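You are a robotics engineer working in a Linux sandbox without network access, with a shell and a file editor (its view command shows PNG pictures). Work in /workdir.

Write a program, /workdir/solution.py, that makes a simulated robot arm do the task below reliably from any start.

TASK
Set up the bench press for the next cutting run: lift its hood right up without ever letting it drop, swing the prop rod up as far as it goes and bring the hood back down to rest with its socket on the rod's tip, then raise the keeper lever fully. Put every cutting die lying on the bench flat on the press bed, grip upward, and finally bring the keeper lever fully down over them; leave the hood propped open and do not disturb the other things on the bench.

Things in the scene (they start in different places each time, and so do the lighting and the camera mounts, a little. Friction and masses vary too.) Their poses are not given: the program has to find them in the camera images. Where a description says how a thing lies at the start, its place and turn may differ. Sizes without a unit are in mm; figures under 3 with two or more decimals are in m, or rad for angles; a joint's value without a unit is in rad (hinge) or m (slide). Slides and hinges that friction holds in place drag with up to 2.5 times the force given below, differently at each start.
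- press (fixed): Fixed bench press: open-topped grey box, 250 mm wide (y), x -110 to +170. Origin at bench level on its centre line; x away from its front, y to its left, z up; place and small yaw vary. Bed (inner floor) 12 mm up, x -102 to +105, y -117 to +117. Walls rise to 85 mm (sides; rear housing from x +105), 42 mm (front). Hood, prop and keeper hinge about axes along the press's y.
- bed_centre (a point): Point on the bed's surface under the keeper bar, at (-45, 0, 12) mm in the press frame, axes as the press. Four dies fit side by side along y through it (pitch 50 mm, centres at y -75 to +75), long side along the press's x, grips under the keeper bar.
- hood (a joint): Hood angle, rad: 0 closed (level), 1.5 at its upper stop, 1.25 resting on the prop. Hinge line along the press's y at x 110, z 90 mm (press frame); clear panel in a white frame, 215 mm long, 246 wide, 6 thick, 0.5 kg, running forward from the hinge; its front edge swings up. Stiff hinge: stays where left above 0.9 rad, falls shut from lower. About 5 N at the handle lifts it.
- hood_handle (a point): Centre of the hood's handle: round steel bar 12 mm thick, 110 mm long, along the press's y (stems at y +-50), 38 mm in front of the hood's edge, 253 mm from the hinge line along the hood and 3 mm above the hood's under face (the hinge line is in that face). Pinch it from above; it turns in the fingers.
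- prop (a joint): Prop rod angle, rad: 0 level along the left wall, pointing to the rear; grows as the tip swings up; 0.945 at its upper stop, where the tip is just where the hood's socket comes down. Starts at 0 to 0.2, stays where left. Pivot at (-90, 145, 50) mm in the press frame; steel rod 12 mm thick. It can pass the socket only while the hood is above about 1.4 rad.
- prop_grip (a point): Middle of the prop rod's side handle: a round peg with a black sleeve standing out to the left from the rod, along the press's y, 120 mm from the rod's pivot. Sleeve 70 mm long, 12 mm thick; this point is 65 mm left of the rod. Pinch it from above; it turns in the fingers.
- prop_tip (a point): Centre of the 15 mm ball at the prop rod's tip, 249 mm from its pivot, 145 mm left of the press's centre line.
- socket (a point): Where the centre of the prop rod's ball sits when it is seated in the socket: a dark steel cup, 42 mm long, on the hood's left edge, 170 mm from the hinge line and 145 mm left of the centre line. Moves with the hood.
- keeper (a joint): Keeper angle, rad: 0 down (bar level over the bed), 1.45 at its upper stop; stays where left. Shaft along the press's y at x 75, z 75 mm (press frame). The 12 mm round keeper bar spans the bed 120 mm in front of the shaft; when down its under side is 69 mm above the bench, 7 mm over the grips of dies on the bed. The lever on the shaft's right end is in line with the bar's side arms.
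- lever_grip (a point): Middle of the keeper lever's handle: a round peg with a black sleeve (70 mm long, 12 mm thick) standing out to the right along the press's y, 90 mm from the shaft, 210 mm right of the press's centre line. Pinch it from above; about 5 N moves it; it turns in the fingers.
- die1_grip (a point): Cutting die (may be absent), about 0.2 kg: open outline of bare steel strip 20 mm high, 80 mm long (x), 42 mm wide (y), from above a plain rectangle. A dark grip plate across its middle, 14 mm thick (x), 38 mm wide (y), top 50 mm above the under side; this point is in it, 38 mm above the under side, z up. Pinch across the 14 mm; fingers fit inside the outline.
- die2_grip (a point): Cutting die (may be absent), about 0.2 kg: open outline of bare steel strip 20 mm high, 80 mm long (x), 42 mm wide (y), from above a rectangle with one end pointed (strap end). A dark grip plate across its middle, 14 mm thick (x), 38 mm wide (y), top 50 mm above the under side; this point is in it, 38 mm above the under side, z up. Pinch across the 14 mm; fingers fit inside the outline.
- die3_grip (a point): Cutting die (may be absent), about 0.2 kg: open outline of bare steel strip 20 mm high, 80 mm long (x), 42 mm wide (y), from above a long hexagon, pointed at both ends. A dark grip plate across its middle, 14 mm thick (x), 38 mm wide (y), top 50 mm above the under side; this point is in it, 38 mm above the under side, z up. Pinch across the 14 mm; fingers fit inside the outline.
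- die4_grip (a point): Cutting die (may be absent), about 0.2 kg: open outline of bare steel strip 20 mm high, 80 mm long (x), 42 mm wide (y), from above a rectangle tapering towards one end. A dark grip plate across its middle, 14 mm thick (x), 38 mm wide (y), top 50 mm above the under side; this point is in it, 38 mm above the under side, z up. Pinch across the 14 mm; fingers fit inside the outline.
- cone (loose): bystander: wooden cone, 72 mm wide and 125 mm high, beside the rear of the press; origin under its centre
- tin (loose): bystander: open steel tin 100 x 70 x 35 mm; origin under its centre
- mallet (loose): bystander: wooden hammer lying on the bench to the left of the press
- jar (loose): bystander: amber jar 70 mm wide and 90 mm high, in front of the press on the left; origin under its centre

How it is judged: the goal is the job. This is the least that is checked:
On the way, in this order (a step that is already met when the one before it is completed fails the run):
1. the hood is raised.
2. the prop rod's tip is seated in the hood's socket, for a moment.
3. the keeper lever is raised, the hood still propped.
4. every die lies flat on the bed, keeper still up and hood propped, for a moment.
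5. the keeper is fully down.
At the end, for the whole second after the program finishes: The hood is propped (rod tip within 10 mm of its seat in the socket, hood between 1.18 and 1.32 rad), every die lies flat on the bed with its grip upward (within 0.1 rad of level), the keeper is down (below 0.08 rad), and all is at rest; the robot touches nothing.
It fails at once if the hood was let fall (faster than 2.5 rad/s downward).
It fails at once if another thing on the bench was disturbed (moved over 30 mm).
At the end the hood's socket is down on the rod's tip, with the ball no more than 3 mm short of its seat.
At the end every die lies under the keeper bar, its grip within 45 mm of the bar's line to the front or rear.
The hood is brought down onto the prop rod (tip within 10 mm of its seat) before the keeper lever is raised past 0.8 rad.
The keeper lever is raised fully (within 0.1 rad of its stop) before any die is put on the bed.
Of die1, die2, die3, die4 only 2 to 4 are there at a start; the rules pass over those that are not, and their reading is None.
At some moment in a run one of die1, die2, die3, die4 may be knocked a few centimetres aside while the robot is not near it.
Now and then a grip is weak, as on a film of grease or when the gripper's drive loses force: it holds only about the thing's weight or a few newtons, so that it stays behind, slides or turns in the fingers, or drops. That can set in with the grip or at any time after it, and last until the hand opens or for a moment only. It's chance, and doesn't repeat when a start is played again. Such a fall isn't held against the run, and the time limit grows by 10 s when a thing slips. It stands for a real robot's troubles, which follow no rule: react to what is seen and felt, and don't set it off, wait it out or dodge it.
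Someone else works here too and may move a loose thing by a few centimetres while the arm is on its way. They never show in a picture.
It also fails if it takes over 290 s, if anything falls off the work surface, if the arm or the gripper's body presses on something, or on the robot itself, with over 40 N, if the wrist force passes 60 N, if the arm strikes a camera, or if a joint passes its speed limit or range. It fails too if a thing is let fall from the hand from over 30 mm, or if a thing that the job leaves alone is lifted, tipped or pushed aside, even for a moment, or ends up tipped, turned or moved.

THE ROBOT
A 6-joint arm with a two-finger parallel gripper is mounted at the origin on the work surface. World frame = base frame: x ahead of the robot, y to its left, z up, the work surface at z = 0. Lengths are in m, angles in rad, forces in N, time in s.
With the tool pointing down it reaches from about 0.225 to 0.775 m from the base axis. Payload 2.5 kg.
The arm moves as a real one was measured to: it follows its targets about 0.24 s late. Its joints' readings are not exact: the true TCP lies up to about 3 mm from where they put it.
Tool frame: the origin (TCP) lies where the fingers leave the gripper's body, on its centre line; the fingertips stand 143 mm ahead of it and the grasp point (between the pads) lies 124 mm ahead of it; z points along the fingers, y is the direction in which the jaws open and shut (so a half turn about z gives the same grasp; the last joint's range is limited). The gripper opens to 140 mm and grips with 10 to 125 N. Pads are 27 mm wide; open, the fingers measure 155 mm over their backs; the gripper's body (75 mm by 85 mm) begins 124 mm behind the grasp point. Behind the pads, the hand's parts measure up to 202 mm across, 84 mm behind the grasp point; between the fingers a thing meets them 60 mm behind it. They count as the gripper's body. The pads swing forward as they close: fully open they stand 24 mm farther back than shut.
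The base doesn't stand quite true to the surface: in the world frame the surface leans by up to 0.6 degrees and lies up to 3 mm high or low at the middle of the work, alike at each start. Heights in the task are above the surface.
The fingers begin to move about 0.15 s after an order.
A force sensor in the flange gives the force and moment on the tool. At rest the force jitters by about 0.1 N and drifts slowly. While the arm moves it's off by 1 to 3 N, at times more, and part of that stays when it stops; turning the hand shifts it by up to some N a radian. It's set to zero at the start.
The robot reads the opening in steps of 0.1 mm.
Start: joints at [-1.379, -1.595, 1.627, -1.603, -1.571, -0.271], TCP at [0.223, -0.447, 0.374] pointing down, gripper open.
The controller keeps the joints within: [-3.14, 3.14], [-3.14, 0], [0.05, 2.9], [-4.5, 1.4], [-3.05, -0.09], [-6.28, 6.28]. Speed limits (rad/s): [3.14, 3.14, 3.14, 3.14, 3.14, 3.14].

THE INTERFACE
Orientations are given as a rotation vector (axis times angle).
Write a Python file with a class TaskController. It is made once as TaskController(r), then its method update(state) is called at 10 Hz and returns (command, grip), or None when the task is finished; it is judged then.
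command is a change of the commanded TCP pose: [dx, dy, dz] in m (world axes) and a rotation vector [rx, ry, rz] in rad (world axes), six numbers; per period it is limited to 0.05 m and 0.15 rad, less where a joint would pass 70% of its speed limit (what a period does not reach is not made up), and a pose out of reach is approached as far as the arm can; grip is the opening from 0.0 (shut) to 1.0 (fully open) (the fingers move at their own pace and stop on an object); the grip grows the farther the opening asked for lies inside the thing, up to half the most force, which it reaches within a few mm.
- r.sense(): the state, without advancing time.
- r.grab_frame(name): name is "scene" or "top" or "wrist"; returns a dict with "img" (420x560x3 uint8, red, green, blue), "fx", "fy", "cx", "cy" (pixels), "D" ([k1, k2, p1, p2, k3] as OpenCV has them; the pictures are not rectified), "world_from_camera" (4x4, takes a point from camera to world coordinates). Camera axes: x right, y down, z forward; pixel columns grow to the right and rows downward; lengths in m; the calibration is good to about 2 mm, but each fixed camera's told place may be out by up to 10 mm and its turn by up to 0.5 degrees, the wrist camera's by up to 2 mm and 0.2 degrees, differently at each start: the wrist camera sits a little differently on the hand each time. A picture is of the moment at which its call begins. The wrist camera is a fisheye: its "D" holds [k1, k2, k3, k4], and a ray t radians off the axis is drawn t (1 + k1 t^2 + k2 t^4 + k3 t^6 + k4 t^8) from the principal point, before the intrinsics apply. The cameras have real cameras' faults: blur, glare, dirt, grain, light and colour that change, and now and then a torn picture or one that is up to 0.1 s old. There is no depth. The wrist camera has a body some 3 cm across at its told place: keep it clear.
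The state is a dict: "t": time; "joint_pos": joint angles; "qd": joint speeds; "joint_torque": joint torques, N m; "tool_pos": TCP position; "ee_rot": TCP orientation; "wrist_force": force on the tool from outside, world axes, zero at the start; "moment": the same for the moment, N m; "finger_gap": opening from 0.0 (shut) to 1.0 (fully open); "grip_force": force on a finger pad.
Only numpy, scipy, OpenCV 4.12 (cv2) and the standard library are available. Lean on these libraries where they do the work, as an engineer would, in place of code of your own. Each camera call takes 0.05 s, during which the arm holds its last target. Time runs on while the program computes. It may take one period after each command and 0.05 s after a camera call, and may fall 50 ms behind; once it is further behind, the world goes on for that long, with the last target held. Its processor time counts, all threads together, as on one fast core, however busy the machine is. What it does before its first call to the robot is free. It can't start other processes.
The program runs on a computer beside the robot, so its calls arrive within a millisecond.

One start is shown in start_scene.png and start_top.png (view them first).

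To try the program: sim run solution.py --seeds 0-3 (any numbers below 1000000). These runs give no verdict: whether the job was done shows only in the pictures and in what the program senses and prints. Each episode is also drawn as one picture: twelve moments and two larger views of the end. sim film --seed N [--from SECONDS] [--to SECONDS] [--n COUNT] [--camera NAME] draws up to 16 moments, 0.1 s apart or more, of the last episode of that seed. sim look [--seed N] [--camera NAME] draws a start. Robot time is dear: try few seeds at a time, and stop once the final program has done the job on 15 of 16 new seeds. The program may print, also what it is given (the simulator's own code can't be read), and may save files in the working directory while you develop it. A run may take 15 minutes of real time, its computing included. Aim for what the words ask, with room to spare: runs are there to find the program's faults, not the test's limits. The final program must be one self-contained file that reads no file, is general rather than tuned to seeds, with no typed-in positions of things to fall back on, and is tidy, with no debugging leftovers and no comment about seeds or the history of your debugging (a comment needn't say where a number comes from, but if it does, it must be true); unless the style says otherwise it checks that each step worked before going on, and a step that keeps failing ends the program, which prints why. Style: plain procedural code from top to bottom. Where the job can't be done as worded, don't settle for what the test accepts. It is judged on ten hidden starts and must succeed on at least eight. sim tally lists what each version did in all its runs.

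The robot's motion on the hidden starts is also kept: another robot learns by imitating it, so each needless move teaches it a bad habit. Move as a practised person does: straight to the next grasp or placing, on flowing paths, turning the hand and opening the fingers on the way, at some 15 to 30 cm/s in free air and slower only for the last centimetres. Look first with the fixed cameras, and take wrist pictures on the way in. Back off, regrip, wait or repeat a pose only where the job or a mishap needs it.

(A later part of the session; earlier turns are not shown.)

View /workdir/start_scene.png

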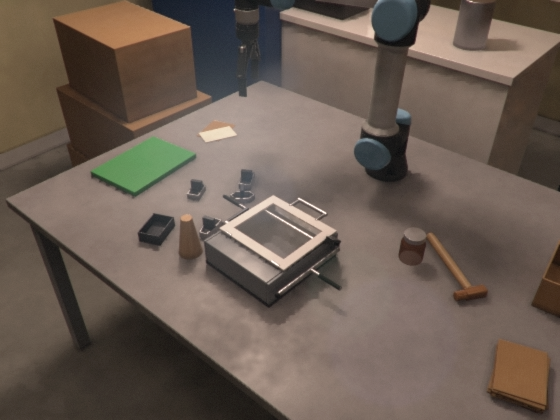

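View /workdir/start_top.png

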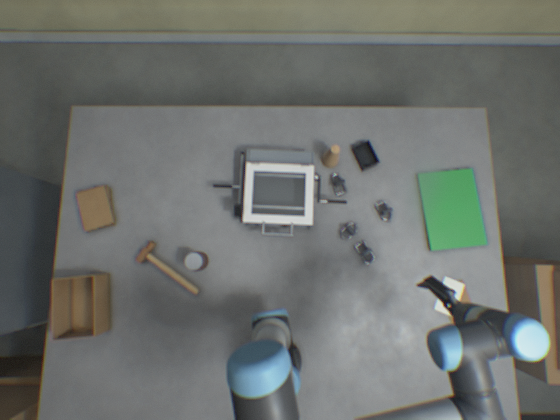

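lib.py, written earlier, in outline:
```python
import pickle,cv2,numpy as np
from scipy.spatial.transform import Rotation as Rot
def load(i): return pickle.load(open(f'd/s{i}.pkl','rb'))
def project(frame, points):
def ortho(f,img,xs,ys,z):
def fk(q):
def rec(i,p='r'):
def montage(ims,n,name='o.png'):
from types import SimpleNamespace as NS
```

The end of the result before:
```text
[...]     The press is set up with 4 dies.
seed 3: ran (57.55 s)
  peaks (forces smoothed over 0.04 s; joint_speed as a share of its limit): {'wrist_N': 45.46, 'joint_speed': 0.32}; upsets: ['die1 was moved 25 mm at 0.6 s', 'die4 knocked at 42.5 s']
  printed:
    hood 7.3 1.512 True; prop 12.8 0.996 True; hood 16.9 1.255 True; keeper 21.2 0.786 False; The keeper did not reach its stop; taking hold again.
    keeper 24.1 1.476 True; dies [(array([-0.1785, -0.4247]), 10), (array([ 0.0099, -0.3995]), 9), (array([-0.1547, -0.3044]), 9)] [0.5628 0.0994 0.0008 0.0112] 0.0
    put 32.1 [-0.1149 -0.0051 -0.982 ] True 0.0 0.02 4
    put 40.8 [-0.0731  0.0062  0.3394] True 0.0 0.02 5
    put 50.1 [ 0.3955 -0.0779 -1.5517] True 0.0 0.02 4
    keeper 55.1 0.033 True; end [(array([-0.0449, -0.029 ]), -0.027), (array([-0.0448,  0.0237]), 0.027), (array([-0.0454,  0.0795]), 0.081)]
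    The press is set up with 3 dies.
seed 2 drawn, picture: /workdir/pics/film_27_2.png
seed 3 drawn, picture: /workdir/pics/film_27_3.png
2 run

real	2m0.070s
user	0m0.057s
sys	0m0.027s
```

View /workdir/pics/film_27_2.png

```bash
cd /workdir; cat > tr.py <<'E'
from lib import *
import sys,work
F,S=rec(int(sys.argv[1]));f=prep(F[0]);P=work.fit_press(f,work.find_press(f),False)[0]
W=[prep(f) for f in F if f['name']=='wrist' and f['t']<6];P=work.fit_press(W[-1],P,True)[0];P=work.fit_press(W[-1],P,True)[0]
for a,b in zip(sys.argv[2::2],sys.argv[3::2]):
  for s in S:
    if float(a)<=s['t']<=float(b):
        R=Rot.from_rotvec(s['ee_rot']);print('%.2f'%s['t'],(work.to_local(P,s['cpos'])*1e3).round(1),(work.to_local(P,s['tool_pos']+R.apply([0,0,.124]))*1e3).round(1),s['wrist_force'].round(1),'%.1f %.1f'%(s['finger_gap']*140,s['grip_force']))
  print()
t=np.array([s['t'] for s in S]);print('long ticks',[(round(float(a),1),round(float(d),2)) for a,d in zip(t,np.diff(t)) if d>.16])
print('peaks',[(round(s['t'],1),round(np.linalg.norm(s['wrist_force']))) for s in S if np.linalg.norm(s['wrist_force'])>24])
E
cat > fr.py <<'E'
from lib import *
import sys
F,S=rec(int(sys.argv[1]));W=[f for f in F if float(sys.argv[2])<=f['t']<=float(sys.argv[3])]
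W=[W[int(i)] for i in np.linspace(0,len(W)-1,min(len(W),int(sys.argv[4]) if len(sys.argv)>4 else 9))]
montage([cv2.putText(f['img'].copy(),'%.2f'%f['t'],(5,20),0,.7,(255,255,0),2) for f in W],3)
E
python3 tr.py 2 19.8 21.5 29 35.5; python3 fr.py 2 26 36 12
```

View /workdir/o.png

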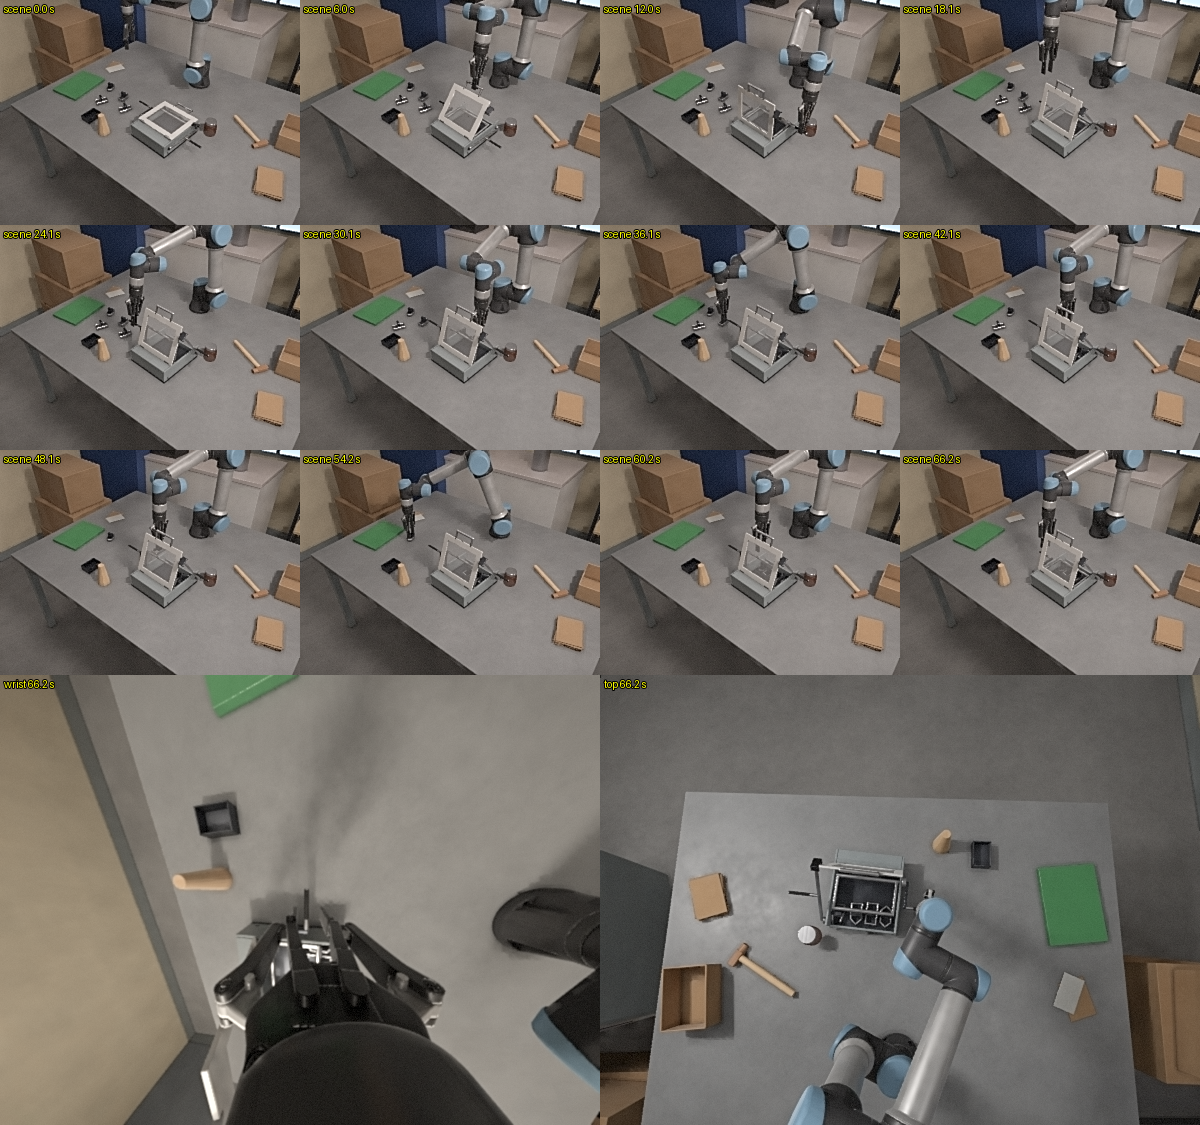

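```text
19.80 [ -15.3 -210.    74.8] [ -15.6 -210.    76.8] [-0.9 -1.1  0.3] 42.0 0.0
19.90 [ -15.3 -210.    74.8] [ -15.4 -210.    75.7] [-1.1 -1.  -0.1] 42.0 0.0
20.00 [ -15.3 -210.    74.8] [ -15.4 -210.    75.2] [-0.6 -1.  -0.4] 32.1 0.0
20.10 [ -15.3 -210.    74.8] [ -13.6 -210.    75.9] [23.5 -3.7 -8.8] 10.4 23.3
20.20 [ -12.7 -210.    80.8] [ -13.5 -210.    75.9] [18.5 -2.6 -5.6] 10.1 28.9
20.30 [ -10.9 -210.    90.3] [ -13.5 -210.    76. ] [18.9 -3.2 -9.2] 10.1 28.7
20.40 [  -8.1 -210.    99.6] [ -13.2 -210.    77.5] [ 16.4  -3.7 -12.9] 10.1 28.5
20.50 [  -4.5 -210.1  108.5] [ -12.5 -210.    81.9] [ 10.1  -3.1 -12.6] 10.1 28.5
20.60 [  -0.2 -210.1  117. ] [ -11.2 -210.    88.6] [  1.6  -2.3 -11.9] 10.1 28.4
20.70 [   4.9 -210.1  125. ] [  -9.2 -210.    96.4] [-5.6 -1.3 -9.9] 10.1 28.5
20.80 [  10.7 -210.1  132.7] [  -6.4 -210.   104.5] [-13.3  -0.8  -7.1] 10.1 28.7
20.90 [  17.1 -210.2  139.8] [  -2.8 -210.   112.7] [-21.6  -0.   -1.9] 10.1 29.2
21.00 [  24.3 -210.2  146.4] [   1.7 -210.   120.7] [-27.8   2.5   4.7] 10.1 29.8
21.10 [  32.  -210.1  152.4] [   7.1 -210.1  128.6] [-33.6   4.5  11.7] 10.1 30.5
21.20 [  13.4 -210.1  136.3] [  13.4 -210.1  136.3] [-37.3   4.8  18.4] 10.1 30.8
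21.30 [  13.4 -210.1  136.3] [  20.2 -210.1  143.3] [-30.5   6.2  21.3] 10.1 30.4
21.40 [  13.4 -210.1  136.3] [  21.  -210.2  143.3] [ 0.2 -1.4  0.3] 20.0 0.0
21.50 [  13.4 -210.1  136.3] [  17.7 -210.2  140. ] [-0.8 -1.1  0.1] 41.4 0.0

29.05 [ -57.1 -135.2  160. ] [ -42.5 -209.3  159.8] [-0.5 -2.5 -0.9] 13.0 26.4
29.15 [ -56.  -108.2  160. ] [ -48.1 -188.9  159.9] [-1.  -2.1 -1. ] 13.0 26.4
29.25 [-54.4 -81.2 160.1] [ -51.8 -165.6  160. ] [-1.2 -1.6 -1.1] 13.0 26.4
29.40 [-52.8 -54.3 160.2] [ -54.2 -130.8  159.9] [-1.1 -1.6 -1.2] 13.0 26.4
29.50 [-51.2 -27.3 160.2] [ -54.1 -109.5  159.9] [-0.3 -1.8 -1. ] 13.0 26.4
29.60 [-49.6  -0.4 160.3] [-53.1 -85.8 160. ] [-0.9 -2.4 -1.4] 13.0 26.4
29.75 [-48.   26.6 160. ] [-51.4 -50.6 160.2] [-2.2 -1.3 -1.8] 13.0 26.4
29.85 [-46.4  52.7 154.3] [-50.2 -29.  160.2] [-1.3 -1.9 -2.1] 13.0 26.4
29.95 [-45.2  72.7 136.9] [-48.7  -5.3 160.1] [-1.7 -2.5 -0.7] 13.0 26.4
30.10 [-44.8  80.3 112. ] [-46.7  29.5 156.8] [-0.8 -1.6 -1.5] 13.0 26.4
30.20 [-44.7  81.   93.7] [-45.5  48.4 149.5] [-0.9 -0.6 -0.1] 13.0 26.4
30.30 [-44.7  81.   80.8] [-44.7  63.4 134.8] [-0.5 -0.1 -1.2] 13.0 26.4
30.45 [-44.7  81.   71.8] [-44.6  75.4 109.8] [-1.1 -1.3 -2.2] 13.0 26.4
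30.55 [-44.7  81.   65.5] [-44.5  78.6  96.7] [-0.7 -0.7 -1.9] 13.0 26.4
30.65 [-44.7  81.   61.1] [-44.6  80.   85.3] [-1.3 -1.4 -1.9] 13.0 26.4
30.80 [-44.7  81.   58. ] [-44.8  80.7  72.7] [-0.7 -1.4 -1.8] 13.0 26.4
30.90 [-44.7  81.   55.9] [-44.8  80.9  67.2] [-1.  -1.8 -1.1] 13.0 26.4
31.00 [-44.7  81.   55.8] [-44.8  81.   62.9] [-0.9 -1.6 -1.2] 13.0 26.4
31.15 [-44.7  81.   54.5] [-44.9  81.   58.4] [-0.9 -1.1 -1.8] 13.0 26.4
31.25 [-44.7  81.   53.2] [-44.9  81.   56.9] [-0.8 -1.4 -1.7] 13.0 26.4
31.35 [-44.7  81.   51.9] [-44.9  81.   55.8] [-0.7 -1.5 -1.7] 13.0 26.4
31.45 [-44.7  81.   50.6] [-44.8  81.   54.6] [-0.6 -0.8 -1.6] 13.0 26.4
31.55 [-44.7  81.   49.3] [-44.8  81.   53.4] [-0.9 -0.9 -2.3] 13.0 26.4
31.65 [-44.8  81.   52.2] [-44.8  81.   52.2] [-1.7 -1.9  7.4] 13.0 26.8
31.75 [-44.8  81.   52.2] [-44.2  81.2  52. ] [-4.  -2.1 19.6] 13.0 28.0
31.85 [-44.8  81.   60.2] [-44.5  81.1  51.7] [ 0.9 -1.2  1.2] 23.0 0.8
31.95 [-44.8  81.   76.2] [-44.8  81.   51.9] [-1.3 -1.  -0.7] 41.8 0.0
32.05 [-44.8  81.  100.2] [-44.9  81.   54.9] [-0.9 -0.9 -1. ] 42.0 0.0
32.15 [-44.8  81.  127.2] [-44.9  81.   63.1] [-0.6 -1.  -1.1] 42.0 0.0
32.25 [-45.   76.7 149. ] [-44.6  81.1  77.8] [-0.9 -1.  -1.5] 42.0 0.0
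32.40 [-45.9  62.3 159. ] [-43.9  81.1 106.9] [-1.4 -1.1 -0.7] 42.0 0.0
32.50 [-47.   42.9 160.4] [-44.1  79.4 124.8] [-1.  -0.9  0.2] 42.0 0.0
32.60 [-48.4  19.4 160.3] [-44.4  73.  140.6] [-0.6 -1.   0.2] 42.0 0.0
32.75 [-50.   -7.6 160.3] [-45.6  55.4 154. ] [-0.8 -0.7  0.8] 42.0 0.0
32.85 [-51.6 -34.5 160.2] [-46.5  40.4 157.6] [-1.2  0.4  0.6] 42.0 0.0
32.95 [-53.2 -61.5 160.1] [-47.5  20.2 159.3] [-1.6 -0.1 -0. ] 42.0 0.0
33.10 [-54.8 -88.4 160.1] [-49.4 -13.  160.1] [-1.8 -0.5 -1. ] 42.0 0.0
33.20 [ -56.4 -115.4  160. ] [-50.6 -34.1 160.2] [-0.4 -1.3 -0.8] 42.0 0.0
33.30 [ -57.7 -142.3  159.9] [-51.9 -57.7 160.3] [-0.5 -0.9 -0.6] 42.0 0.0
33.45 [ -58.1 -169.3  159.9] [-53.9 -92.9 160.2] [-1.3 -1.6  0.3] 42.0 0.0
33.55 [ -57.6 -196.3  159.9] [ -55.1 -114.4  160.1] [-1.7 -0.9  0.7] 42.0 0.0
33.65 [ -56.2 -223.3  160. ] [ -55.9 -138.3  160.1] [-1.1 -1.1 -0.4] 42.0 0.0
33.80 [ -54.  -250.2  160. ] [ -56.3 -173.5  160. ] [-1.  -1.1  0.2] 42.0 0.0
33.90 [ -51.6 -277.1  160.1] [ -56. -195.  160.] [-1.6 -0.9 -0.1] 42.0 0.0
34.00 [ -49.3 -304.   160.2] [ -54.7 -218.8  160. ] [-1.3 -0.8  0. ] 42.0 0.0
34.15 [ -46.9 -330.9  160.2] [ -52.3 -254.   160.1] [-1.1 -0.5  0.5] 42.0 0.0
34.25 [ -43.5 -357.7  160.3] [ -50.6 -275.5  160.2] [ 0.4 -1.2 -0.1] 42.0 0.0
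34.40 [ -41.  -384.3  157.2] [ -47.8 -308.8  160.3] [-0.7 -0.7  0.1] 42.0 0.0
34.50 [ -38.8 -408.   144.8] [ -45.6 -329.7  160.4] [-0.8 -0.2 -0.1] 42.0 0.0
34.65 [ -37.4 -422.7  122.7] [ -42.3 -362.4  158.6] [-0.6 -1.2  0.6] 42.0 0.0
34.75 [ -36.8 -426.4   95.1] [ -40.3 -382.1  153.6] [-0.9 -1.2  1. ] 42.0 0.0
34.90 [ -36.5 -425.9   75. ] [ -38.1 -407.1  136. ] [-1.4 -1.7  0. ] 42.0 0.0
35.05 [ -36.6 -425.5   61.2] [ -37.  -420.   112.3] [-0.7 -1.9 -0. ] 42.0 0.0
35.20 [ -36.6 -425.5   51.8] [ -36.6 -424.4   89.9] [-0.7 -0.5 -0.1] 42.0 0.0
35.30 [ -36.6 -425.5   45.2] [ -36.4 -425.3   77.2] [-0.4 -0.7 -0.5] 42.0 0.0
35.40 [ -36.6 -425.5   40.6] [ -36.4 -425.5   65.7] [-1.1 -0.9  0.2] 42.0 0.0
35.50 [ -36.6 -425.5   39.8] [ -36.5 -425.5   56.1] [-0.4 -0.7 -0.4] 42.0 0.0

long ticks [(0.0, 0.2)]
peaks [(5.2, 27), (5.2, 32), (5.3, 34), (5.5, 32), (5.5, 27), (7.8, 33), (12.8, 26), (12.9, 43), (20.1, 25), (21.0, 28), (21.1, 36), (21.2, 42), (21.3, 38), (23.1, 35), (23.2, 27), (23.4, 26), (24.2, 25), (24.4, 40), (40.8, 32), (49.9, 28), (59.2, 33), (63.9, 28)]
```

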